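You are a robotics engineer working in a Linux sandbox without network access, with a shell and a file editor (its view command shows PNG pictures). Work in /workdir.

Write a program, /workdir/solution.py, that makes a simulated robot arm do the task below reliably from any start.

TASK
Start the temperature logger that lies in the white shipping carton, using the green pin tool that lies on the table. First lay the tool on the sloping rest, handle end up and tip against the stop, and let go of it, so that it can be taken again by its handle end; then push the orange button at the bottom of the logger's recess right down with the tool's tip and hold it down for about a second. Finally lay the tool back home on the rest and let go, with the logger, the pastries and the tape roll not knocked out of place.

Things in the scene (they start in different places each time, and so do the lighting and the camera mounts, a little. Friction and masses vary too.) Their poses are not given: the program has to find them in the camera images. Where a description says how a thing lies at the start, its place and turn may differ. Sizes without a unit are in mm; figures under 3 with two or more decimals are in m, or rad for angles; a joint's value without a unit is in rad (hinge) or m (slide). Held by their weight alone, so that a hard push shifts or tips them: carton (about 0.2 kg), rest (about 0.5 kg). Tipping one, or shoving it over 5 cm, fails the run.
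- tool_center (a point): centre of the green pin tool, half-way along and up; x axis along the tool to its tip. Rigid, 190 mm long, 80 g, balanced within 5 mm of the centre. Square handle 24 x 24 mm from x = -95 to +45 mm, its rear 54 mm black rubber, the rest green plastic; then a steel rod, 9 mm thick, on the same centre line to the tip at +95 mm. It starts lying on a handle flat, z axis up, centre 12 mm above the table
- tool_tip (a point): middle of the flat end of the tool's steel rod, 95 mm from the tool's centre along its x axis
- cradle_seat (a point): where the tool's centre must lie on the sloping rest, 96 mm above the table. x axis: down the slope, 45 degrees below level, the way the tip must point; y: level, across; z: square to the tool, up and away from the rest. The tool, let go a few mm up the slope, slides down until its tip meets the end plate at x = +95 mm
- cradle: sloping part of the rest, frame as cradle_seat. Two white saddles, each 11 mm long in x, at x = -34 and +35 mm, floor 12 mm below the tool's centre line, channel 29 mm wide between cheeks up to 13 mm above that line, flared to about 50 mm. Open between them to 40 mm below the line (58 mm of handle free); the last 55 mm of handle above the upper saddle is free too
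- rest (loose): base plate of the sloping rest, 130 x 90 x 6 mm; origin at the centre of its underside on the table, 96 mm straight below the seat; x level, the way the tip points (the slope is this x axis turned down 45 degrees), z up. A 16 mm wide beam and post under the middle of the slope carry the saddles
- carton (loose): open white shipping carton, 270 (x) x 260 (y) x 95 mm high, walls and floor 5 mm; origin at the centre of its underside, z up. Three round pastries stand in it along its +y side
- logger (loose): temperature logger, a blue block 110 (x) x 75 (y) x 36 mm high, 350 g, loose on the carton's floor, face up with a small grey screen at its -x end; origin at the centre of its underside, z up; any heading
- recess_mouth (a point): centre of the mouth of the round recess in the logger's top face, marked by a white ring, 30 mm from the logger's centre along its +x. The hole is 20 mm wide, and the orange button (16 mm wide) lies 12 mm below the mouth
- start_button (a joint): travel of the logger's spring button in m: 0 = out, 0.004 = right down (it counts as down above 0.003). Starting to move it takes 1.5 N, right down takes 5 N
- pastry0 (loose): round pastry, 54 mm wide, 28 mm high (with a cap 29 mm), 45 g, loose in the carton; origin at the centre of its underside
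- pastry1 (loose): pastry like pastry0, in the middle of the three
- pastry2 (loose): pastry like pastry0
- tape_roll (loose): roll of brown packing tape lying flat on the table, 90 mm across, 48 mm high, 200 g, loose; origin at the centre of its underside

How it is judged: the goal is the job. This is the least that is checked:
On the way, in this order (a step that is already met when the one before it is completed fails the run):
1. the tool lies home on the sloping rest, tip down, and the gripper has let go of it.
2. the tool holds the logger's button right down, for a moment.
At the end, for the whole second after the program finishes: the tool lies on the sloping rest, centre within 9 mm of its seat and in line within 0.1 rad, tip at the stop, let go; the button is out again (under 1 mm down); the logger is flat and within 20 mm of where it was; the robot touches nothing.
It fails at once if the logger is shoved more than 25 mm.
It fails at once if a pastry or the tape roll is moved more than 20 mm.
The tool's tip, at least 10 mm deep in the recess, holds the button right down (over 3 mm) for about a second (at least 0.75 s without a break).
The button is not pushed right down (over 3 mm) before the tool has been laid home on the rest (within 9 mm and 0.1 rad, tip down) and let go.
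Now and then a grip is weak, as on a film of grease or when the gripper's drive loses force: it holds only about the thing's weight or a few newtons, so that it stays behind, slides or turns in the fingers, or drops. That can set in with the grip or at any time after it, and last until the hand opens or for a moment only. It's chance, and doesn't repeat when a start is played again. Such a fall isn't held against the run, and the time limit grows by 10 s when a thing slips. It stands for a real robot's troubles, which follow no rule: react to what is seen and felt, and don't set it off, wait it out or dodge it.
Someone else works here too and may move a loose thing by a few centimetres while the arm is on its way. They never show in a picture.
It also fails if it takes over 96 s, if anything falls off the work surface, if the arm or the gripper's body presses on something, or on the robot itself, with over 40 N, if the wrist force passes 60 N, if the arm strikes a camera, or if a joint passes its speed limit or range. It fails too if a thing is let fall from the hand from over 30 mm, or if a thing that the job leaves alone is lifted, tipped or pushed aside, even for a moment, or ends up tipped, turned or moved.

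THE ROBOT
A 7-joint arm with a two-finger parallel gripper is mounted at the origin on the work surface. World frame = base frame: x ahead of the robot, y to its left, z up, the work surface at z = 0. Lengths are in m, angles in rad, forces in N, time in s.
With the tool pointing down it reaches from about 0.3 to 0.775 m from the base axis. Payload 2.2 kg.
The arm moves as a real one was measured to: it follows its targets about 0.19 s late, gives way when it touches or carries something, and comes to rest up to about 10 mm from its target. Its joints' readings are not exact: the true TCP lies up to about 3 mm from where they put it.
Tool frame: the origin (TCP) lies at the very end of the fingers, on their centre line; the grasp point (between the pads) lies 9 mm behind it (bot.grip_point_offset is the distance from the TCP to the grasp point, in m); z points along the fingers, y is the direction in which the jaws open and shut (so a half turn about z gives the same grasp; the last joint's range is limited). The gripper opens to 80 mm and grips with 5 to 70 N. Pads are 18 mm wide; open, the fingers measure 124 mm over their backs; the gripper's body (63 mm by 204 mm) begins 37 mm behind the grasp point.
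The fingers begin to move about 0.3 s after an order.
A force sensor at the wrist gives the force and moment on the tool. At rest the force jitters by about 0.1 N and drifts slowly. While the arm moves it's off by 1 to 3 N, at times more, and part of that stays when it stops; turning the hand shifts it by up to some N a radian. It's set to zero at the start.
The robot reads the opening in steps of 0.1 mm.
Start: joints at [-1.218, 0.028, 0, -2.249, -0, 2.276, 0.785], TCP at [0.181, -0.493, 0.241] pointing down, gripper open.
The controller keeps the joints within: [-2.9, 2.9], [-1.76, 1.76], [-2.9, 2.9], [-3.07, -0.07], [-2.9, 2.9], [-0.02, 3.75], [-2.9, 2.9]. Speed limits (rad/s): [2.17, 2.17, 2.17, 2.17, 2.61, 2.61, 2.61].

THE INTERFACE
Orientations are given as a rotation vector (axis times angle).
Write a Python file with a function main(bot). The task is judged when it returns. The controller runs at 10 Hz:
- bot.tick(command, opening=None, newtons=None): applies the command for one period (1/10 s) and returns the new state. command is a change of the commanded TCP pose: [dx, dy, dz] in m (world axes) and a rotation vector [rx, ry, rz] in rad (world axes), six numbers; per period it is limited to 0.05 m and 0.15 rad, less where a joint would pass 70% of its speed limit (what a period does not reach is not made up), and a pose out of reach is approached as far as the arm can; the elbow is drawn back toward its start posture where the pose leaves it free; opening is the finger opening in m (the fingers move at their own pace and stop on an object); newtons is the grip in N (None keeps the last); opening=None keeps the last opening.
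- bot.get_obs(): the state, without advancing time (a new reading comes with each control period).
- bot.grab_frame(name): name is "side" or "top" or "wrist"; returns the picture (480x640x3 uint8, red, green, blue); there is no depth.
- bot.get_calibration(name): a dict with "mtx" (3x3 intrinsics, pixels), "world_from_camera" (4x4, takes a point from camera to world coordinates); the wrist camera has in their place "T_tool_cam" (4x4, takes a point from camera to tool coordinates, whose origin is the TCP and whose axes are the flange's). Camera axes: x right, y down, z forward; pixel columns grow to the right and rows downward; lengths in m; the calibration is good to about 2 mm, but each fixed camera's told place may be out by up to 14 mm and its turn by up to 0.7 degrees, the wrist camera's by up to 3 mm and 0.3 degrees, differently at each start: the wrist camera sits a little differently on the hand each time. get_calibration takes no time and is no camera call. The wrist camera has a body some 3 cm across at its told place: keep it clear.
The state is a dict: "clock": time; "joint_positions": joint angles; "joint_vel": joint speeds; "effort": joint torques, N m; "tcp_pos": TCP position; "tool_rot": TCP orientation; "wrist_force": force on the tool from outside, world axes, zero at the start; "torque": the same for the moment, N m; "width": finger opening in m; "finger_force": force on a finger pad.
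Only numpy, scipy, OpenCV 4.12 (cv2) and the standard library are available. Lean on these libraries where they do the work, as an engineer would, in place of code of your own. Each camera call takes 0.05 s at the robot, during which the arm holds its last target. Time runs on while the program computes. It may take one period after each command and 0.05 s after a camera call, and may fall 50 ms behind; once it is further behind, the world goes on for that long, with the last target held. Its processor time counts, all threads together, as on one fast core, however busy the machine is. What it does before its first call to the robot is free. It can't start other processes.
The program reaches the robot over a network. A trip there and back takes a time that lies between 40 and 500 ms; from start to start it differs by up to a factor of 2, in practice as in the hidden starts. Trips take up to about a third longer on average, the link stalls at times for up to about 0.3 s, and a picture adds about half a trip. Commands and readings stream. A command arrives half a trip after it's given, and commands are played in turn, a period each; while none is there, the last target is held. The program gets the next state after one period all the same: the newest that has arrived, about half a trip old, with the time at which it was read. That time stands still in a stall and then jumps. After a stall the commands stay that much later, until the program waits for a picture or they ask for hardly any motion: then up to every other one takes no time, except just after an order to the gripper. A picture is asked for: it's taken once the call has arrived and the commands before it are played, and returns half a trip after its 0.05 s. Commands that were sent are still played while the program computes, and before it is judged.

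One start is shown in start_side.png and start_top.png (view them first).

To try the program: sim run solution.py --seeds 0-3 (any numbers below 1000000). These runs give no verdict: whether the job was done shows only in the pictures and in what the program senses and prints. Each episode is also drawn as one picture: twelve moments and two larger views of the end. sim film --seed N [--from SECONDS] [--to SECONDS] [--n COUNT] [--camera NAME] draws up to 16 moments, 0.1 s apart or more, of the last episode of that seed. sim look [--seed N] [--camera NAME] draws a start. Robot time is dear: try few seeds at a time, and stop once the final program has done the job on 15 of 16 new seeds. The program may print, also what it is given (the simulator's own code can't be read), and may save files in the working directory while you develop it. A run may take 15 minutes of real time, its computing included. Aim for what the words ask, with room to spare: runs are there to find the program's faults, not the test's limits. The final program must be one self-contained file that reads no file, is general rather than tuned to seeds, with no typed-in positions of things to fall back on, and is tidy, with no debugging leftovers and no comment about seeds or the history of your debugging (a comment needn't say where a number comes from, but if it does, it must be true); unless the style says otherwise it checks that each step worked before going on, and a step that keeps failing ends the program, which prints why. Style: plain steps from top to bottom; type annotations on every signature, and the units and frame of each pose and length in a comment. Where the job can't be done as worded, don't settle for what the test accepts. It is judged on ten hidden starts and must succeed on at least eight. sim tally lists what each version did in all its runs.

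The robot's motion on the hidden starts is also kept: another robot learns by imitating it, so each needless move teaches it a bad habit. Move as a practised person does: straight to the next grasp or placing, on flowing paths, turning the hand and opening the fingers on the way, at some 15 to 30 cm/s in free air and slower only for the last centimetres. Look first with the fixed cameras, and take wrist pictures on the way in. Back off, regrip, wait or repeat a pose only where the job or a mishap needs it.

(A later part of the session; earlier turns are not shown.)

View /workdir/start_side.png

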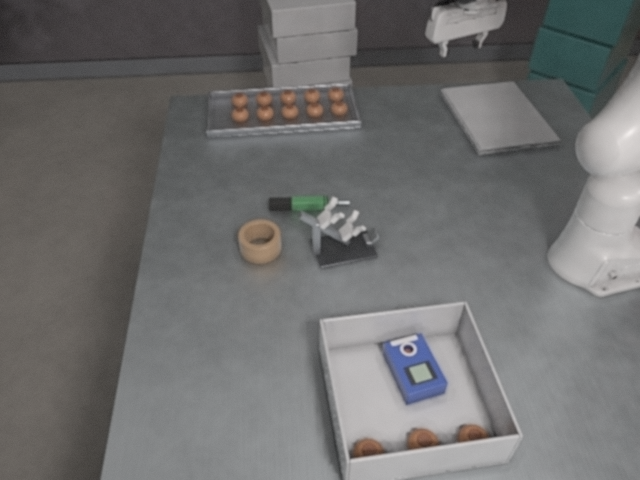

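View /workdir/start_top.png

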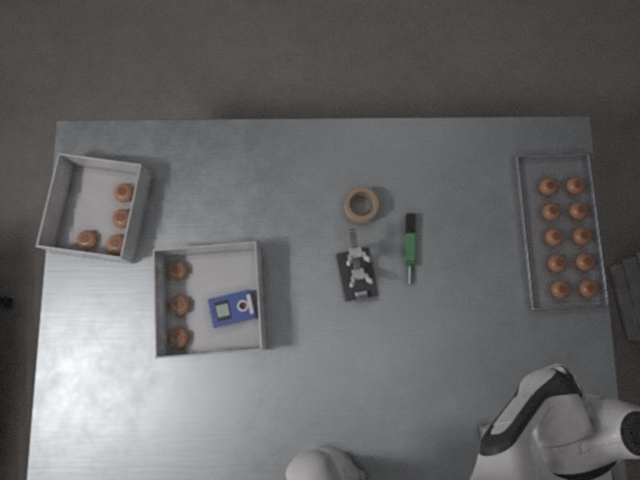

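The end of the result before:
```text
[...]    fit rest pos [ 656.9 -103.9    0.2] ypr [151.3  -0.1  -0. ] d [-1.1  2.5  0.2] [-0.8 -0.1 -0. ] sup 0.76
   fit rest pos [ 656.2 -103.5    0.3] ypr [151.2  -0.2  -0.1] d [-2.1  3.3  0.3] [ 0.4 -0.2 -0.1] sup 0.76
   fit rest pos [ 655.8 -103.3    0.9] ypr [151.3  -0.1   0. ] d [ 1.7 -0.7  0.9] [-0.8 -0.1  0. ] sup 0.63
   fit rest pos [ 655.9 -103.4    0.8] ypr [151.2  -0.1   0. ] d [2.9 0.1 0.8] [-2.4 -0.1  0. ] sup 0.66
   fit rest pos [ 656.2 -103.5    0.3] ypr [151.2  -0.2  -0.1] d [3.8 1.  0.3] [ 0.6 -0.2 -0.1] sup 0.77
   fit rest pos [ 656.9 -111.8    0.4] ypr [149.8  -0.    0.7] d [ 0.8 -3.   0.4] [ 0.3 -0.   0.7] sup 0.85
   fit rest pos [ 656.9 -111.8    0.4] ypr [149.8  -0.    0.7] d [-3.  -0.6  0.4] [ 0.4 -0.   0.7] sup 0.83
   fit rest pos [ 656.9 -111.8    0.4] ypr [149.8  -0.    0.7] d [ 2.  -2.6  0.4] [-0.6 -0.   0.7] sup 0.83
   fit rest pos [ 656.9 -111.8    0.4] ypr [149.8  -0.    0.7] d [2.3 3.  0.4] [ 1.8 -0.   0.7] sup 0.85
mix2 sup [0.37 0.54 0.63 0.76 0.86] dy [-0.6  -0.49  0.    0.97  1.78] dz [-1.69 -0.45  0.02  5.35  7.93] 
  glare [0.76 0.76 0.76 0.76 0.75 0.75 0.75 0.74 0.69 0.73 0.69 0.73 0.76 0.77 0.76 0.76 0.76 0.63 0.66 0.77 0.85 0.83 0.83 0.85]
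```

```bash
cd /workdir && cat solution.py
```

```bash
cd /workdir && cat off20.py off18.py; sim tally
```

```text
"""Start the logger with the pin tool, changing grip on the sloping rest.

Units are m, rad, N and s. A pose is a 4x4 matrix, in the world frame unless its comment says
otherwise. The hand frame is the robot's TCP frame: z along the fingers, y across the jaws, and
the wrist camera on the +x side.
"""
from collections import Counter, deque
from contextlib import suppress
from dataclasses import dataclass, replace
from itertools import compress, product
from typing import Any, Callable, Iterable, Iterator, Sequence

import cv2
import numpy as np
from scipy.interpolate import CubicHermiteSpline
from scipy.ndimage import gaussian_filter1d
from scipy.optimize import least_squares
from scipy.spatial.transform import Rotation

Array = np.ndarray
inv = np.linalg.inv
norm = np.linalg.norm

TRIES = 3  # times a step may fail before the program gives up on it


class Mishap(Exception):
    """A step did not work; the message says why."""


# ------------------------------------------------------------------------------------ geometry

def pose(x: float = 0, y: float = 0, z: float = 0,
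         yaw: float = 0, pitch: float = 0, roll: float = 0) -> Array:
    """Pose from a position (m) and z-y-x Euler angles (rad)."""
    result = np.eye(4)
    result[:3, :3] = Rotation.from_euler("ZYX", [yaw, pitch, roll]).as_matrix()
    result[:3, 3] = x, y, z
    return result


def apply(frame: Array, points: Array) -> Array:
    """Points given in `frame` (m), expressed in that frame's parent."""
    return points @ frame[:3, :3].T + frame[:3, 3]


def turn_between(start: Array, end: Array) -> Array:
    """Rotation vector (rad, parent axes) that turns pose `start` into pose `end`."""
    return Rotation.from_matrix(end[:3, :3] @ start[:3, :3].T).as_rotvec()


def heading(frame: Array) -> float:
    """Direction of a pose's x axis about the world's z (rad)."""
    return float(np.arctan2(frame[1, 0], frame[0, 0]))


def at_height(frame: Array, z: float) -> Array:
    """The same pose with its origin at height z (m, world)."""
    return pose(z=z - frame[2, 3]) @ frame


@dataclass
class Box:
    frame: Array  # pose of the centre in the parent frame
    half: Array  # half sizes, m

    @staticmethod
    def span(x: Sequence[float], y: Sequence[float], z: Sequence[float]) -> "Box":
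        """Box between the given limits (m, parent frame)."""
        limits = np.array([x, y, z])
        return Box(pose(*limits.mean(axis=1)), np.ptp(limits, axis=1) / 2)

    def grid(self, step: float) -> Array:
        """Points that fill the box at most `step` apart (m, parent frame)."""
        axes = [np.linspace(-h, h, int(2 * h / step) + 2) for h in self.half]
        return apply(self.frame, np.stack(np.meshgrid(*axes), axis=-1).reshape(-1, 3))

    def distance(self, points: Array) -> float:
        """Least distance (m, negative inside) of points in the parent frame from the box."""
        out = np.abs(apply(inv(self.frame), points)) - self.half
        return float((norm(np.maximum(out, 0), axis=1) + np.minimum(out.max(axis=1), 0)).min())

    def hides(self, eye: Array, points: Array, margin: float) -> Array:
        """Which points the box, grown by `margin`, hides from the eye (m, parent frame)."""
        local = inv(self.frame)
        start = apply(local, eye)
        rays = apply(local, points) - start + 1e-12
        a, b = (-self.half - margin - start) / rays, (self.half + margin - start) / rays
        enter, leave = np.minimum(a, b).max(axis=1), np.maximum(a, b).min(axis=1)
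        return (enter < leave) & (enter < 1) & (leave > 0)


def placed(frame: Array, boxes: Sequence[Box]) -> list[Box]:
    """Boxes given in `frame`, expressed in that frame's parent."""
    return [Box(frame @ box.frame, box.half) for box in boxes]


@dataclass
class Patch:
    """A convex surface of one colour, whose outline can be found in a picture."""
    corners: Array  # m, in the frame of the thing it belongs to
    faces: list[list[int]]  # corner numbers, anticlockwise seen from outside
    colour: str  # the View channel that is higher inside the outline, or "rgb" for any change
    covers: Sequence[Box] = ()  # other parts of the same thing that can hide it

    @staticmethod
    def bar(section: Array, x0: float, x1: float, colour: str, ends: Sequence[int] = ()) -> "Patch":
        """An anticlockwise y-z section (m) drawn out from x0 to x1, closed at the listed ends (0, 1)."""
        n = len(section)
        corners = np.array([[x, y, z] for x in (x0, x1) for y, z in section])
        sides = [[i, (i + 1) % n, (i + 1) % n + n, i + n] for i in range(n)]
        caps = [list(range(n))[::-1], list(range(n, 2 * n))]
        return Patch(corners, sides + [caps[end] for end in ends], colour)

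    @staticmethod
    def flat(outline: Array, colour: str) -> "Patch":
        """A face turned up, with an anticlockwise x-y outline (m)."""
        return Patch(np.c_[outline, np.zeros(len(outline))], [list(range(len(outline)))], colour)

    def moved(self, frame: Array) -> "Patch":
        """The patch given in `frame`, expressed in that frame's parent."""
        return Patch(apply(frame, self.corners), self.faces, self.colour, placed(frame, self.covers))

    def outline(self, eye: Array) -> tuple[Array, Array]:
        """Points along the outline seen from the eye, and the edge at each (m, own frame)."""
        a, b, c = self.corners[[face[:3] for face in self.faces]].transpose(1, 0, 2)
        facing = (np.cross(b - a, c - b) * (eye - a)).sum(axis=1) > 0
        edges = {edge for face in compress(self.faces, facing) for edge in zip(face, face[1:] + face[:1])}
        sight = (self.corners - eye) / norm(self.corners - eye, axis=1, keepdims=True)
        points, along = [np.empty((0, 3))], [np.empty((0, 3))]
        for i, j in sorted(edges):
            if (j, i) not in edges:
                edge = self.corners[j] - self.corners[i]
                count = round(norm(sight[j] - sight[i]) / 0.009)  # one point per 0.009 rad
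                points.append(self.corners[i] + np.outer((np.arange(count) + 0.5) / max(count, 1), edge))
                along.append(np.tile(edge, (count, 1)))
        return np.vstack(points), np.vstack(along)


def circle(radius: float, count: int = 32) -> Array:
    """Anticlockwise outline of a circle (m)."""
    angles = (np.arange(count) + 0.5) * 2 * np.pi / count
    return radius * np.c_[np.cos(angles), np.sin(angles)]


def rectangle(length: float, width: float) -> Array:
    """Anticlockwise outline of a rectangle (m)."""
    return np.array([[1, 1], [-1, 1], [-1, -1], [1, -1]]) * [length / 2, width / 2]


def rounded_square(side: float, radius: float) -> Array:
    """Anticlockwise outline of a square with rounded corners (m)."""
    inner = side - 2 * radius
    return np.repeat(rectangle(inner, inner), 4, axis=0) + circle(radius, 16)


# ---------------------------------------------------------------------- shapes of the things

# The tool, in its own frame (m): origin at the centre, x towards the tip.
HANDLE = 0.024
TIP = pose(x=0.095)
TOOL_BOXES = [Box.span((-0.095, 0.045), (-0.012, 0.012), (-0.012, 0.012)),
              Box.span((0.045, 0.095), (-0.0045, 0.0045), (-0.0045, 0.0045))]
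SECTION = rounded_square(HANDLE, 0.0023)
RUBBER = Patch.bar(SECTION, -0.095, -0.042, "dark", [0])
ROD = replace(Patch.bar(circle(0.0045, 16), 0.044, 0.0945, "rgb", [1]), covers=TOOL_BOXES[:1])
BANDS = [Patch.bar(rectangle(0.0244, 0.0244), x - 0.0015, x + 0.0015, "dark") for x in (0.035, 0.042)]
TOOL_ROUGH = [RUBBER, Patch.bar(SECTION, -0.042, 0.044, "greenish", [1])]
TOOL_FINE = [RUBBER, Patch.bar(SECTION, -0.042, 0.0335, "rgb"), ROD, *BANDS]
TOOL_STAGES = [(TOOL_ROUGH, 0.014), (TOOL_ROUGH, 0.007), (TOOL_ROUGH + BANDS, 0.0035),
               (TOOL_FINE, 0.002), (TOOL_FINE, 0.001)]

# The rest, in its own frame (m). SEAT is the tool's pose when it lies home.
SEAT = pose(z=0.096, pitch=np.pi / 4)
SADDLES = (-0.034, 0.035)  # m, along the seat's x
PLATE = rectangle(0.130, 0.090)
SADDLE_BOXES = placed(SEAT, [
    Box.span((x - 0.0055, x + 0.0055), y, z) for x in SADDLES
    for y, z in [((-0.016, 0.016), (-0.041, -0.015)),
                 ((0.0145, 0.031), (-0.013, 0.016)), ((-0.031, -0.0145), (-0.013, 0.016))]])
REST_BOXES = SADDLE_BOXES + placed(SEAT, [
    Box.span((-0.092, 0.040), (-0.008, 0.008), (-0.052, -0.040)),
    Box.span((0.088, 0.100), (-0.015, 0.015), (-0.020, 0.010))]) + [
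    Box.span((-0.075, -0.055), (-0.008, 0.008), (0.0, 0.095))]
FLARE = Patch.bar(rectangle(0.0064, 0.017), -0.0054, 0.0054, "light", [0, 1])
BASE = Patch.bar(rectangle(0.090, 0.006), -0.065, 0.065, "dark", [0, 1]).moved(pose(z=0.003))
REST_PATCHES = [replace(BASE, covers=REST_BOXES)] + [
    FLARE.moved(SEAT @ pose(x, side * 0.0221, 0.0079, roll=-side * 0.6)) for x in SADDLES for side in (-1, 1)]
REST_STAGES = [(REST_PATCHES[:1], 0.007), (REST_PATCHES, 0.004), (REST_PATCHES, 0.0025), (REST_PATCHES, 0.0015)]

# The white ring, in the frame of the recess's mouth (m).
RING_RADII = (0.010, 0.015)
RING_PATCHES = [Patch.flat(circle(RING_RADII[0]), "dark"), Patch.flat(circle(RING_RADII[1]), "pale")]
RING_STAGES = [(RING_PATCHES, 0.003), (RING_PATCHES, 0.002)]
MOUTH_HEIGHT = 0.041  # m above the table: carton floor and logger
BUTTON_DEPTH = 0.012  # m below the mouth
CARTON_HEIGHT = 0.095  # m above the table

# The tape roll, in its own frame (m): three crossed boxes that cover its round.
TAPE_BOXES = [Box(pose(z=0.024, yaw=yaw), np.array([0.045, 0.026, 0.024])) for yaw in (0, np.pi / 3, -np.pi / 3)]

# The hand's body, wrist and camera, in the hand frame (m).
HAND_BOXES = [Box.span((-0.0315, 0.0315), (-0.102, 0.102), (-0.112, -0.046)),
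              Box.span((-0.044, 0.044), (-0.044, 0.044), (-0.220, -0.112)),
              Box.span((0.065, 0.101), (-0.044, -0.008), (-0.110, -0.074))]


def finger_boxes(opening: float) -> list[Box]:
    """The two fingers in the hand frame, at the given opening (m)."""
    return [Box.span((-0.009, 0.009), (side * opening / 2, side * (opening / 2 + thickness)), z)
            for side in (-1, 1) for thickness, z in [(0.014, (-0.020, -0.001)), (0.024, (-0.046, -0.020))]]


# -------------------------------------------------------------------------------------- vision

@dataclass
class View:
    """A picture, split into colour channels, and the camera that took it."""
    channels: dict[str, Array]
    matrix: Array  # intrinsics, pixels
    camera: Array  # camera pose

    @staticmethod
    def of(image: Array, matrix: Array, camera: Array) -> "View":
        """The view of an RGB picture, given the intrinsics (pixels) and the camera's pose."""
        samples = image[::8, ::8].reshape(-1, 3) + np.float32(1)
        tint = np.median(samples / samples.mean(axis=1, keepdims=True), axis=0)  # most of what is seen is grey
        rgb = cv2.GaussianBlur(image / tint, (0, 0), 0.8)
        red, green, blue = cv2.split(rgb)
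        light = cv2.max(cv2.max(red, green), blue) + 8
        greenness = green - cv2.max(red, blue)
        # Any tinge of green, with the handle's dark bands filled in.
        greenish = cv2.morphologyEx(3 * np.clip(greenness, 0, 16), cv2.MORPH_CLOSE, np.ones((15, 15)))
        return View({"rgb": rgb, "light": light, "dark": -light, "pale": red, "blue": blue - red, "brown": red - blue,
                     "green": greenness, "greenish": greenish}, matrix, camera)

    def project(self, points: Array) -> Array:
        """Pixels of world points (m)."""
        local = (points - self.camera[:3, 3]) @ self.camera[:3, :3]
        return local[..., :2] / np.maximum(local[..., 2:], 1e-3) * self.matrix[0, 0] + self.matrix[:2, 2]

    def sample(self, channel: str, pixels: Array) -> Array:
        """A channel's values at a 2-D array of pixels; NaN outside the picture."""
        return cv2.remap(self.channels[channel], pixels.astype(np.float32), None, cv2.INTER_LINEAR,
                         borderMode=cv2.BORDER_CONSTANT, borderValue=(np.nan,) * 3)

    def plan(self, channel: str, grid: Array) -> Array:
        """A channel as it would look from above, on a grid of world points (m)."""
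        return self.sample(channel, self.project(grid))

    def share(self, colour: str, grid: Array) -> Array:
        """A colour as a share of the brightness, on a grid of world points (m); zero outside the picture."""
        return np.nan_to_num(self.plan(colour, grid) / (self.plan("light", grid) + 10))

    def hidden(self, points: Array, boxes: Sequence[Box], margin: float = 0.002) -> Array:
        """Which world points (m) lie behind one of the boxes."""
        result = np.zeros(len(points), bool)
        for box in boxes:
            result |= box.hides(self.camera[:3, 3], points, margin)
        return result


def level_grid(centre: Sequence[float], half: Sequence[float], z: float, step: float) -> Array:
    """A level grid of world points (m): x along the columns and y along the rows."""
    x, y = np.meshgrid(*[np.arange(c - h, c + h, step) for c, h in zip(centre, half)])
    return np.stack([x, y, np.full_like(x, z)], axis=-1)


def coloured_blob(view: View, colour: str, grid: Array, least_area: float, name: str) -> Array:
    """The x-y points (m, world) of the grid's biggest blob of a colour, which must cover `least_area` (m2).

    Lighting can wash colours out, so the threshold follows the strongest colour that is seen.
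    """
    share = view.share(colour, grid)
    mask = share > max(0.05, 0.4 * cv2.blur(share, (7, 7)).max())
    count, labels, stats, _ = cv2.connectedComponentsWithStats(mask.astype(np.uint8))
    areas = stats[1:, cv2.CC_STAT_AREA] * (grid[0, 1, 0] - grid[0, 0, 0]) ** 2
    if count < 2 or areas.max() < least_area:
        raise Mishap(f"the {name} is not in sight")
    return grid[labels == 1 + areas.argmax()][:, :2]


def spot_tool(view: View, centre: Sequence[float], half: Sequence[float], z: float = HANDLE / 2) -> Array:
    """Rough pose of the tool within an area, taken to lie level with its centre at height z (m, world)."""
    grid = level_grid(centre, half, z + 0.006, 0.002)
    points = coloured_blob(view, "green", grid, 5e-4, "tool")
    middle = points.mean(axis=0)
    axis = np.linalg.svd(points - middle, full_matrices=False)[2][0]
    ends = np.r_[middle, z + 0.006] + np.multiply.outer(np.outer([1, -1], np.linspace(0.055, 0.085, 7)), [*axis, 0])
    ahead, behind = np.nan_to_num(view.plan("light", ends), nan=100).mean(axis=1)
    if ahead < behind:  # the black rubber is at the rear
        axis = -axis
    return pose(*middle, z, np.arctan2(axis[1], axis[0]))


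def spot_tape(view: View, centre: Sequence[float], half: Sequence[float]) -> Array:
    """Rough pose of the tape roll within an area (m, world): a brown ring that pastries cannot fill."""
    step = 0.004
    grid = level_grid(centre, half, 0.040, step)
    radius = np.hypot(*np.mgrid[-16:17, -16:17]) * step
    ring, around = (radius > 0.032) & (radius < 0.045), (radius > 0.054) | (radius < 0.016)
    brown = np.clip(view.share("brown", grid) / 0.15, 0, 1)
< truncated lines 303-823 >
... @ pose(z=-0.015), NEAR), (hand, SLOW)]
    if not arm.move(legs, stop=lambda: norm(force()) > 8):
        raise Mishap("the hand met something on its way to the tool")
    return True


def rake_clear(arm: Arm, scene: Scene) -> None:
    """Rake a hemmed-in tool sideways into the open, with the hand turned lengthwise to it."""
    options = []
    for side, degrees, camera_ahead in product((1, -1), (60, 75), (False, True)):
        rake = pose(-0.01, side * 0.034, yaw=side * np.pi / 2) @ grip(arm, 0, 0.007, np.radians(degrees), camera_ahead)
        shift = pose(y=-side * 0.08)  # tool frame
        hands = [scene.tool @ rake, scene.tool @ shift @ rake, scene.tool @ shift @ grip(arm, MIDDLE, 0.005, np.pi / 3)]
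        gap = min(clearance(scene, hand) for hand in hands)
        if gap > 0.005 and reachable(stand_off(hands[0], STAND_OFF), STRETCHED_POSTURES):
            options.append((min(gap, 0.02), rake, shift))
    if not options or scene.tool[2, 3] > HANDLE:
        raise Mishap("the tool lies where the hand cannot take it")
    _, rake, shift = max(options, key=lambda entry: entry[0])
    if approach(arm, scene, rake, STAND_OFF):
        scene.tool = scene.free_place = scene.tool @ shift
        hand = scene.tool @ rake
        arm.move([(hand, NEAR * 0.8), (scene.tool @ pose(z=0.08) @ rake, NEAR * 1.4)])


def pick_up(arm: Arm, scene: Scene) -> None:
    """Take the loose tool with a grip that suits the rest."""
    for _ in range(TRIES + 1):
        choice = choose_grip(arm, scene)
        if choice is None:
            print("there is no room to take the tool: raking it clear")
            rake_clear(arm, scene)
        elif approach(arm, scene, *choice):
            arm.close_on(scene.tool)
            return
    raise Mishap("no grip suits the tool")


def over_seat(arm: Arm, scene: Scene, x: float, z: float) -> Array:
    """Hand pose that holds the tool in line with its seat, its centre at x, z (m, seat frame)."""
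    return scene.rest @ SEAT @ pose(x=x, z=z) @ inv(arm.held)


def carry_to_rest(arm: Arm, scene: Scene, way: Sequence[tuple[Array, float]]) -> None:
    """Carry the tool along `way`, in (hand pose, speed in m/s) legs, and on to just above the rest."""
    def bumped() -> bool:  # a tool that has swung down in the fingers would meet the rest
        return norm(arm.state["wrist_force"]) > 8 and norm(arm.hand()[:2, 3] - hover[:2, 3]) < 0.08

    hover = over_seat(arm, scene, *HOVER)
    height = max(way[-1][0][2, 3], hover[2, 3] + 0.015)  # m, world
    if not arm.move([*way, (at_height(hover, height), FAST), (hover, NEAR * 1.4)], stop=bumped):
        raise Mishap("the tool met something above the rest")


def lower_into_saddles(arm: Arm, scene: Scene) -> bool:
    """Lower the tool between the saddles' cheeks; False if it catches on one.

    It enters well short of the stop, so that the tip cannot land on top of that.
    """
    def offsets(hand: Array) -> Array:  # m, seat frame: the tool's y at either saddle, and its z
        points = apply(inv(seat) @ hand @ arm.held, np.outer(SADDLES, [1, 0, 0]))
        return np.r_[points[:, 1], points[:, 2].mean()]

    seat = scene.rest @ SEAT
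    path = arm.path([(over_seat(arm, scene, x, z), speed) for x, z, speed in [
        (-0.014, 0.040, NEAR), (-0.013, 0.026, NEAR * 0.5), (-0.012, 0.010, SLOW * 0.7), (-0.003, 0.001, SLOW)]])
    goal, now = next(path), offsets(arm.hand())
    free_pushes = deque([arm.state["wrist_force"] @ seat[:3, 2]], maxlen=4)  # N, along the seat's z
    for count in range(50):
        arm.step(goal)
        before, now = now, offsets(arm.hand())
        push = arm.state["wrist_force"] @ seat[:3, 2]
        if now[2] > 0.019 and push - np.mean(free_pushes) < 4:
            free_pushes.append(push)
        elif push - np.mean(free_pushes) > 1.6:
            arm.stop_pushing()
            return now[2] < 0.007 and before[2] < 0.011  # any higher, it is not the floor that pushes back
        if now[2] < 0.005:
            return True
        # Just above the cheeks, the tool waits briefly unless it is in line and staying so.
        in_line = np.abs([now[:2], (now + 3 * (now - before))[:2]]).max() < 0.002
        if in_line or count > 26 or not 0.014 < offsets(goal)[2] < 0.018:
            goal = next(path, goal)
    return False


def lay_on_rest(arm: Arm, scene: Scene) -> None:
    """From just above the rest, measure it and the tool, lay the tool in and let go."""
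    for _ in range(TRIES):
        view = arm.look()
        tool = measure_grip(arm, view, 0.17)
        try:
            scene.rest = measure_rest(arm, view, scene.rest, tool)
        except Mishap as mishap:
            print(f"{mishap}: looking past the handle")
            arm.move([(over_seat(arm, scene, *HOVER) @ pose(y=0.04), NEAR)])
            continue
        if lower_into_saddles(arm, scene):
            arm.open(OPENING)
            return
        print("the tool caught on the rest")
        arm.move([(over_seat(arm, scene, -0.014, 0.04), NEAR), (over_seat(arm, scene, *HOVER), NEAR)])
    raise Mishap("the tool does not go into the rest")


def back_off(arm: Arm, scene: Scene, height: float) -> None:
    """Lift the open hand off the seated tool, to `height` (m, seat frame) above the handle's end."""
    seat = scene.rest @ SEAT
    clear = pose(*(0.03 * seat[:3, 2])) @ arm.goal
    end = seat @ pose(z=height) @ end_grip(arm)
    legs = [(clear, NEAR), (end, FAST * 0.8)]
    if clear[:3, 0] @ end[:3, 0] < 0:  # the hand has to turn round, which needs room
        legs[1:1] = [(at_height(clear, 0.19), FAST), (at_height(end, 0.21), FAST)]
    arm.move(legs, OPENING)
    measure_seated_tool(arm, arm.look(), scene)


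def check_tool_is_home(scene: Scene) -> None:
    """Raise a mishap unless the tool was last seen home on the rest."""
    if not scene.tool_is_home():
        raise Mishap("the tool does not lie home on the rest")


def take_by_handle_end(arm: Arm, scene: Scene) -> None:
    """From just above the seated tool, take it by the handle's end and lift it out of the saddles."""
    grasp = scene.tool @ end_grip(arm)
    out = scene.tool[:3, 2]
    arm.move([(pose(*(0.012 * out)) @ grasp, NEAR), (grasp, SLOW)])
    arm.close_on(scene.tool)
    arm.move([(pose(*(0.045 * out - 0.006 * scene.tool[:3, 0])) @ grasp, NEAR * 1.3)])
    try:
        measure_grip(arm, arm.look(wait=0), 0.1)
    except Mishap:  # the tip is still in the rest, so the tool can be lowered straight back
        arm.move([(pose(*(0.003 * out)) @ grasp, NEAR * 0.6)])
        arm.open(OPENING)
        raise


def upright(arm: Arm, mouth: Array, height: float) -> Array:
    """Hand pose that holds the tool upright with its tip `height` (m) above the mouth.

    The hand keeps to the arm's own vertical plane: the wrist is nearly straight here, and any
    twist out of that plane would swing the joints far.
    """
    slant = np.arctan2(arm.held[0, 0], arm.held[2, 0])  # rad, between the fingers and the tool
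    hand = pose(yaw=np.pi, pitch=slant) @ PALM_DOWN
    outward, sideways, upward = (hand @ arm.held @ TIP)[:3, 3]  # m, from the hand to the tip
    radius = norm(mouth[:2, 3])  # m, from the base axis
    plane = pose(yaw=bearing(mouth) - sideways / radius)
    return plane @ pose(radius - outward, 0, mouth[2, 3] + height - upward) @ hand


def aim_at_recess(arm: Arm, scene: Scene) -> bool:
    """Measure the tip and the recess's mouth in one wrist picture; False if the mouth is not made out."""
    view = arm.look()
    tool = measure_grip(arm, view, 0.1)
    try:
        scene.mouth = measure_mouth(arm, view, scene.mouth, tool)
    except Mishap as mishap:
        print(mishap)
        return False
    return True


def carry_to_logger(arm: Arm, scene: Scene) -> None:
    """Carry the tool over the carton, turning it upright, and bring its tip just above the recess."""
    hover = upright(arm, scene.mouth, 0.085)
    hover = pose(*(-0.015 * hover[:2, 3])) @ hover  # a little short of it, so that the camera sees around the ring
    arm.move([(at_height(arm.goal, CARRY_HEIGHT - 0.015), FAST), (hover, FAST)])
    for _ in range(TRIES):
        if aim_at_recess(arm, scene):
            arm.move([(upright(arm, scene.mouth, 0.06), NEAR * 1.3), (upright(arm, scene.mouth, 0.016), NEAR)])
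            return
        arm.move([(arm.goal @ pose(y=0.03), NEAR)])
    raise Mishap("the recess cannot be found")


def hold_down(arm: Arm, scene: Scene, force: Callable[[], Array]) -> bool:
    """Push with the tip until the button has been right down for about a second; False if that fails.

    Under load the soft wrist lets the tip swing outwards, and so does joint friction when the hand
    turns back up. The command leans inwards against both, or the tip would drag the logger along.
    """
    inward = -pose(yaw=bearing(scene.mouth))[:3, 0]  # unit vector, world
    push = 0.6 * inward - [0, 0, 1]  # m of command, world axes, per m of advance
    unloaded = arm.trim[:3].copy()
    last_light = arm.state["clock"]  # s: when the force was last too small to hold the button down
    done = False
    for _ in range(50):
        depth = scene.mouth[2, 3] - (arm.hand() @ arm.held @ TIP)[2, 3]  # m, of the tip below the mouth
        on_rim, sliding = force()[2] > 3 and depth < BUTTON_DEPTH / 2, depth > BUTTON_DEPTH + 0.02
        if force()[2] < 6.5:
            last_light = arm.state["clock"]
        done = arm.state["clock"] - last_light > 0.85
        if done or on_rim or sliding:
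            break
        arm.trim[:3] += np.clip((9 - force()[2]) * 0.00035, -0.003, 0.003) * push
        arm.step(arm.goal, trimming=False)
    arm.trim[:3] = unloaded + 0.007 * inward
    return done


def press_button(arm: Arm, scene: Scene) -> None:
    """Lower the tip into the recess, push the button right down and hold it for about a second."""
    for _ in range(TRIES):
        aim_at_recess(arm, scene)  # if the ring is hidden now, the last measurement stands
        force = arm.force_from_now()
        arm.move([(upright(arm, scene.mouth, 0.008), SLOW * 0.6), (upright(arm, scene.mouth, -BUTTON_DEPTH), SLOW)],
                 stop=lambda: force()[2] > 4)
        if hold_down(arm, scene, force):
            return
        print("the tip did not get the button down")
        arm.move([(upright(arm, scene.mouth, 0.016), NEAR * 0.6)])
    raise Mishap("the button cannot be pushed")


def put_down(arm: Arm, scene: Scene) -> None:
    """Lay a badly held tool flat on the table, near where it lay before and pointing at the robot.

    Its tip is stood on the table and the hand swings down about it with a light grip, so the
    tool turns flat between the pads whatever its angle in the hand.
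    """
    def room(tool: Array) -> float:  # m, around the tool at this pose and the hand on it
        points = apply(tool, np.vstack([box.grid(0.02) for box in TOOL_BOXES]))
        return min(0.03, clearance(scene, tool @ final_grip), *(box.distance(points) for box in scene.obstacles()))

    along = (inv(arm.held) @ pose(z=-arm.bot.grip_point_offset))[0, 3]  # m, tool frame: where the pads are
    camera_ahead = (arm.held[:3, 0] + arm.held[:3, 2])[0] > 0
    final_grip = grip(arm, along, 0.006, np.radians(65), camera_ahead)
    middle = pose(*scene.free_place[:2, 3], HANDLE / 2, bearing(scene.free_place) + np.pi)
    place = max((middle @ pose(x, y) for y in (0, 0.04, -0.04) for x in (0, 0.04, -0.04)), key=room)
    length = TIP[0, 3] - along  # m, from the pads to the tip
    swing = [place @ pose(x=length * (1 - np.cos(angle)), z=0.002 + (length - 0.025) * np.sin(angle)) @ final_grip
             for angle in np.linspace(np.pi / 2, 0, 7)]
    height = CARRY_HEIGHT + END - along  # m, world: lower when less of the tool can dangle
    arm.move([(at_height(arm.goal, max(arm.goal[2, 3], height)), FAST * 0.7), (at_height(swing[0], height), FAST),
              (pose(z=0.02) @ swing[0], FAST * 0.7)])
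    arm.grip_force = 12.0
    arm.move([(hand, NEAR * 0.8) for hand in swing], trimming=False)
    arm.settle(lambda: arm.hand()[2, 3] < arm.goal[2, 3] + 0.005)


def find_tool(arm: Arm, scene: Scene) -> Array:
    """The pose of the loose tool: seen from where the hand is, or else from above where a fixed camera shows it."""
    with suppress(Mishap):
        return measure_loose_tool(arm, arm.look(), scene)
    try:
        rough = spot_tool(arm.look_fixed("top"), *WORK_AREA)
    except Mishap:
        rough = spot_tool(arm.look_fixed("side"), *WORK_AREA)
    above = pose(*rough[:2, 3], 0.21, bearing(rough) + np.pi * 0.9) @ PALM_DOWN
    arm.move([(at_height(arm.goal, max(arm.goal[2, 3], 0.21)), FAST), (above, FAST)])
    return measure_loose_tool(arm, arm.look(), scene)


def recover(arm: Arm, scene: Scene) -> None:
    """After a mishap: empty the hand, draw it back and find the tool again."""
    if arm.held is not None:
        put_down(arm, scene)
    arm.open(OPENING)
    if arm.goal[2, 3] < 0.19:
        arm.move([(arm.goal @ pose(z=-0.03), NEAR), (stand_off(arm.goal, 0.05), FAST)])
    scene.tool = find_tool(arm, scene)
    seat = scene.rest @ SEAT
    if norm(scene.tool[:3, 3] - seat[:3, 3]) < 0.025 and scene.tool[:3, 0] @ seat[:3, 0] > np.cos(0.15):
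        back_off(arm, scene, 0.05)


def main(bot: Any) -> None:
    """Do the job; after a mishap, recover and go on from the first step that is still needed."""
    arm = Arm(bot)
    scene: Scene | None = None
    started = False  # whether the logger has been started
    mishaps: Counter[str] = Counter()
    while True:
        try:
            if scene is None:
                scene = survey(arm)
            else:
                recover(arm, scene)

            if not scene.tool_is_home():
                pick_up(arm, scene)
                carry_to_rest(arm, scene, [(pose(z=0.03) @ arm.goal, NEAR * 1.4),
                                           (at_height(arm.goal, max(arm.goal[2, 3] + 0.08, 0.17)), FAST)])
                lay_on_rest(arm, scene)
                back_off(arm, scene, 0.04)
                check_tool_is_home(scene)

            if not started:
                take_by_handle_end(arm, scene)
                carry_to_logger(arm, scene)
                press_button(arm, scene)
                started = True
                carry_to_rest(arm, scene, [(pose(z=0.025) @ arm.goal, NEAR * 0.7),
                                           (at_height(arm.goal, CARRY_HEIGHT), FAST)])
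                lay_on_rest(arm, scene)
                back_off(arm, scene, 0.06)
                check_tool_is_home(scene)

            print(f"done at {arm.state['clock']:.1f} s: the logger is started and the tool lies home on the rest")
            return
        except Mishap as mishap:
            print(f"mishap at {arm.state['clock']:.1f} s: {mishap}")
            mishaps[str(mishap)] += 1
            if mishaps[str(mishap)] == TRIES:
                print(f"giving up after {TRIES} tries: {mishap}")
                return
```

```text
import pickle,numpy as np,solution as S,sys,time
from dataclasses import replace
from off9 import view
np.set_printoptions(precision=2,suppress=True,linewidth=200)
C=pickle.load(open('cases.pkl','rb'));V=[view(d,p) for f,d,p,T,r in C];sp=(0.01, 0.01, 0.003, 0.1, 0.008, 0.008)
P=S.REST_PATCHES;Q=P[:1]+[replace(x,colour='rgb') for x in P[1:]];Z=[replace(x,colour='rgb') for x in P]
BEAM=replace(S.Patch.bar(S.rectangle(.016,.012),-.092,.03,'rgb').moved(S.SEAT@S.pose(z=-.046)),covers=S.SADDLE_BOXES)
var={'old':S.REST_STAGES,'rgbflare':[(P[:1],.007),(Q,.004),(Q,.0025),(Q,.0015)],'mix':[(P[:1],.007),(P,.004),(Q,.0025),(Q,.0015)],'mix2':[(P[:1],.007),(P[:1],.003),(Q,.0025),(Q,.0015)]}
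truth=[]
for (f,d,p,T,r),(a,v) in zip(C,V):
    bl=a.fingers_in(v)+S.placed(T,S.TOOL_BOXES);g=r
    if f=='1287.6' and p[3]['clock']<18:g=S.pose(-.004,.004)@r
    g=max((S.fit(v,S.REST_STAGES,g@S.pose(x,y),sp,bl) for x in(-.006,0,.006) for y in(-.005,0,.005)),key=lambda e:e[1])[0];truth.append(g)
pickle.dump(truth,open('truth.pkl','wb'))
for n,st in var.items():
    rng=np.random.default_rng(0);R=[]
    for (f,d,p,T,r),(a,v),t in zip(C,V,truth):
        bl=a.fingers_in(v)+S.placed(T,S.TOOL_BOXES)
        for k in range(4):
            g=S.pose(*t[:2,3],0,S.heading(t))@S.pose(*rng.uniform(-.004,.004,2),0,rng.uniform(-.04,.04));m,s=S.fit(v,st,g,sp,bl)
            R.append((s,*((S.inv(t@S.SEAT)@m@S.SEAT)[:3,3]*1e3),f=='1287.6'))
    R=np.array(R);print(n,'sup',np.percentile(R[:,0],[0,2,5,20,50]),'dy',np.percentile(R[:,2],[0,2,50,98,100]),'dz',np.percentile(R[:,3],[0,2,50,98,100]),'\n  glare',R[R[:,4]>0,0])
import pickle,glob,numpy as np,solution as S,dbg,io,contextlib,re,sys,os,time
from off9 import view
np.set_printoptions(precision=1,suppress=True,linewidth=200,sign=' ',floatmode='fixed')
rng=np.random.default_rng(0)
if not os.path.exists('cases.pkl') or len(sys.argv)>1:
  C=[]
  for f in sorted(glob.glob('data/r*.pkl'))[5:]:
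    d=pickle.load(open(f,'rb'));ev=d['extra'][0];L=d['log']
    for k,(i,n) in enumerate(ev):
        if n!='measure_grip':continue
        last=[m for a,m in ev[:k] if m in('lay_on_rest','take_by_handle_end','carry_to_logger','press_button')][-1]
        if last!='lay_on_rest':continue
        op=[(a,m) for a,m in ev[k:] if m in('open','recover')][0]
        p=[p for p in d['pics'] if p[4]==i][-1];a,v=view(d,p);H=a.hand_in(v);ahead=abs(S.heading(H))>1.5;end=(H[:3,2]@[-1,0,0])>.1
        best=(0,None)
        with contextlib.redirect_stdout(io.StringIO()):
          for g in([S.end_grip(a)]+[S.grip(a,al,.005,b,ahead) for al in(.008,-.07) for b in(.8,1.0,1.25)]):
            T,s=dbg._fit(v,S.TOOL_STAGES,H@S.inv(g),(0.01, 0.002, 0.005, 0.015, 0.1, 0.01),a.fingers_in(v))
            if s>best[0]:best=(s,T)
        T=best[1]
        if op[1]=='recover':
            if '1287' not in f:continue
            r=S.pose(.617,-.108,0,np.radians(174)) if p[3]['clock']<18 else S.pose(.656,-.104,0,np.radians(151))
        else:r=S.hand_pose(L[op[0]][3]['joint_positions'])@S.inv(H)@T@S.inv(S.SEAT@S.pose(-.005,0,.004));r=S.pose(*r[:2,3],0,S.heading(r))
        C.append((f[12:-4],dict(cal=d['cal']),p,T,r))
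  pickle.dump(C,open('cases.pkl','wb'))
bad=0;keep=[];t=time.process_time();C=pickle.load(open('cases.pkl','rb'));sups=[]
for f,d,p,T,r in C:
    a,v=view(d,p);o=io.StringIO();out=[]
    with contextlib.redirect_stdout(o):
        for k in range(6):
            try:m=S.measure_rest(a,v,r@S.pose(*rng.uniform(-.04,.04,2),0,rng.uniform(-.15,.15)),T);out.append((m-r)[:2,3]*1e3)
            except S.Mishap:out.append([np.nan]*2)
    out=np.array(out);sup=re.findall(r'sup (\S+)',o.getvalue());sups+=map(float,sup)
    if not(np.ptp(out,axis=0).max()<1.5 and np.abs(out).max()<20):print(f,'%.0f'%p[3]['clock'],out.tolist().__repr__()[:0],out.ravel(),sup);keep.append(dbg.FITS[-1])
print(len(C),np.percentile(sups,[0,5,20,50]),(time.process_time()-t)/len(C)/6);dbg.sheet('pics/a.png',keep[:9])
versions 1-3: 13 runs
version 4, dev.py: 5 runs, on seeds 0-3,6; peak wrist force 10 N, highest fall 3 mm, largest shift of a thing to be left alone 11 mm
version 5, dev.py: 4 runs, on seeds 0-1,3,10; peak wrist force 10 N, highest fall 2 mm, largest shift of a thing to be left alone 6 mm
version 6, dev.py: 4 runs, on seeds 4-5,7-8; peak wrist force 22 N, highest fall 3 mm, largest shift of a thing to be left alone 11 mm
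version 7, dev.py: 6 runs, on seeds 7,12-14; peak wrist force 11 N, highest fall 2 mm, largest shift of a thing to be left alone 20 mm
version 8, inj_a.py: 1 runs, on seeds 12; peak wrist force 8 N, highest fall 1 mm, largest shift of a thing to be left alone 0 mm
version 9, inj_b.py: 1 runs, on seeds 13; peak wrist force 9 N, highest fall 105 mm, largest shift of a thing to be left alone 9 mm
version 10, inj_c.py: 1 runs, on seeds 14; peak wrist force 9 N, highest fall 133 mm, largest shift of a thing to be left alone 5 mm
version 11, inj_a.py: 1 runs, on seeds 8; peak wrist force 9 N, highest fall 1 mm, largest shift of a thing to be left alone 12 mm
version 12, dev.py: 3 runs, on seeds 7-8,12; peak wrist force 9 N, highest fall 1 mm, largest shift of a thing to be left alone 1 mm
version 13, solution.py: 4 runs, on seeds 100-103; peak wrist force 10 N, highest fall 2 mm, largest shift of a thing to be left alone 3 mm
version 14, dev.py: 4 runs, on seeds 214,217,303,347; peak wrist force 12 N, highest fall 2 mm, largest shift of a thing to be left alone 2 mm
version 15, dev.py: 4 runs, on seeds 262,264,282,303; peak wrist force 10 N, highest fall 2 mm, largest shift of a thing to be left alone 2 mm
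The program as it stands hasn't run.
```

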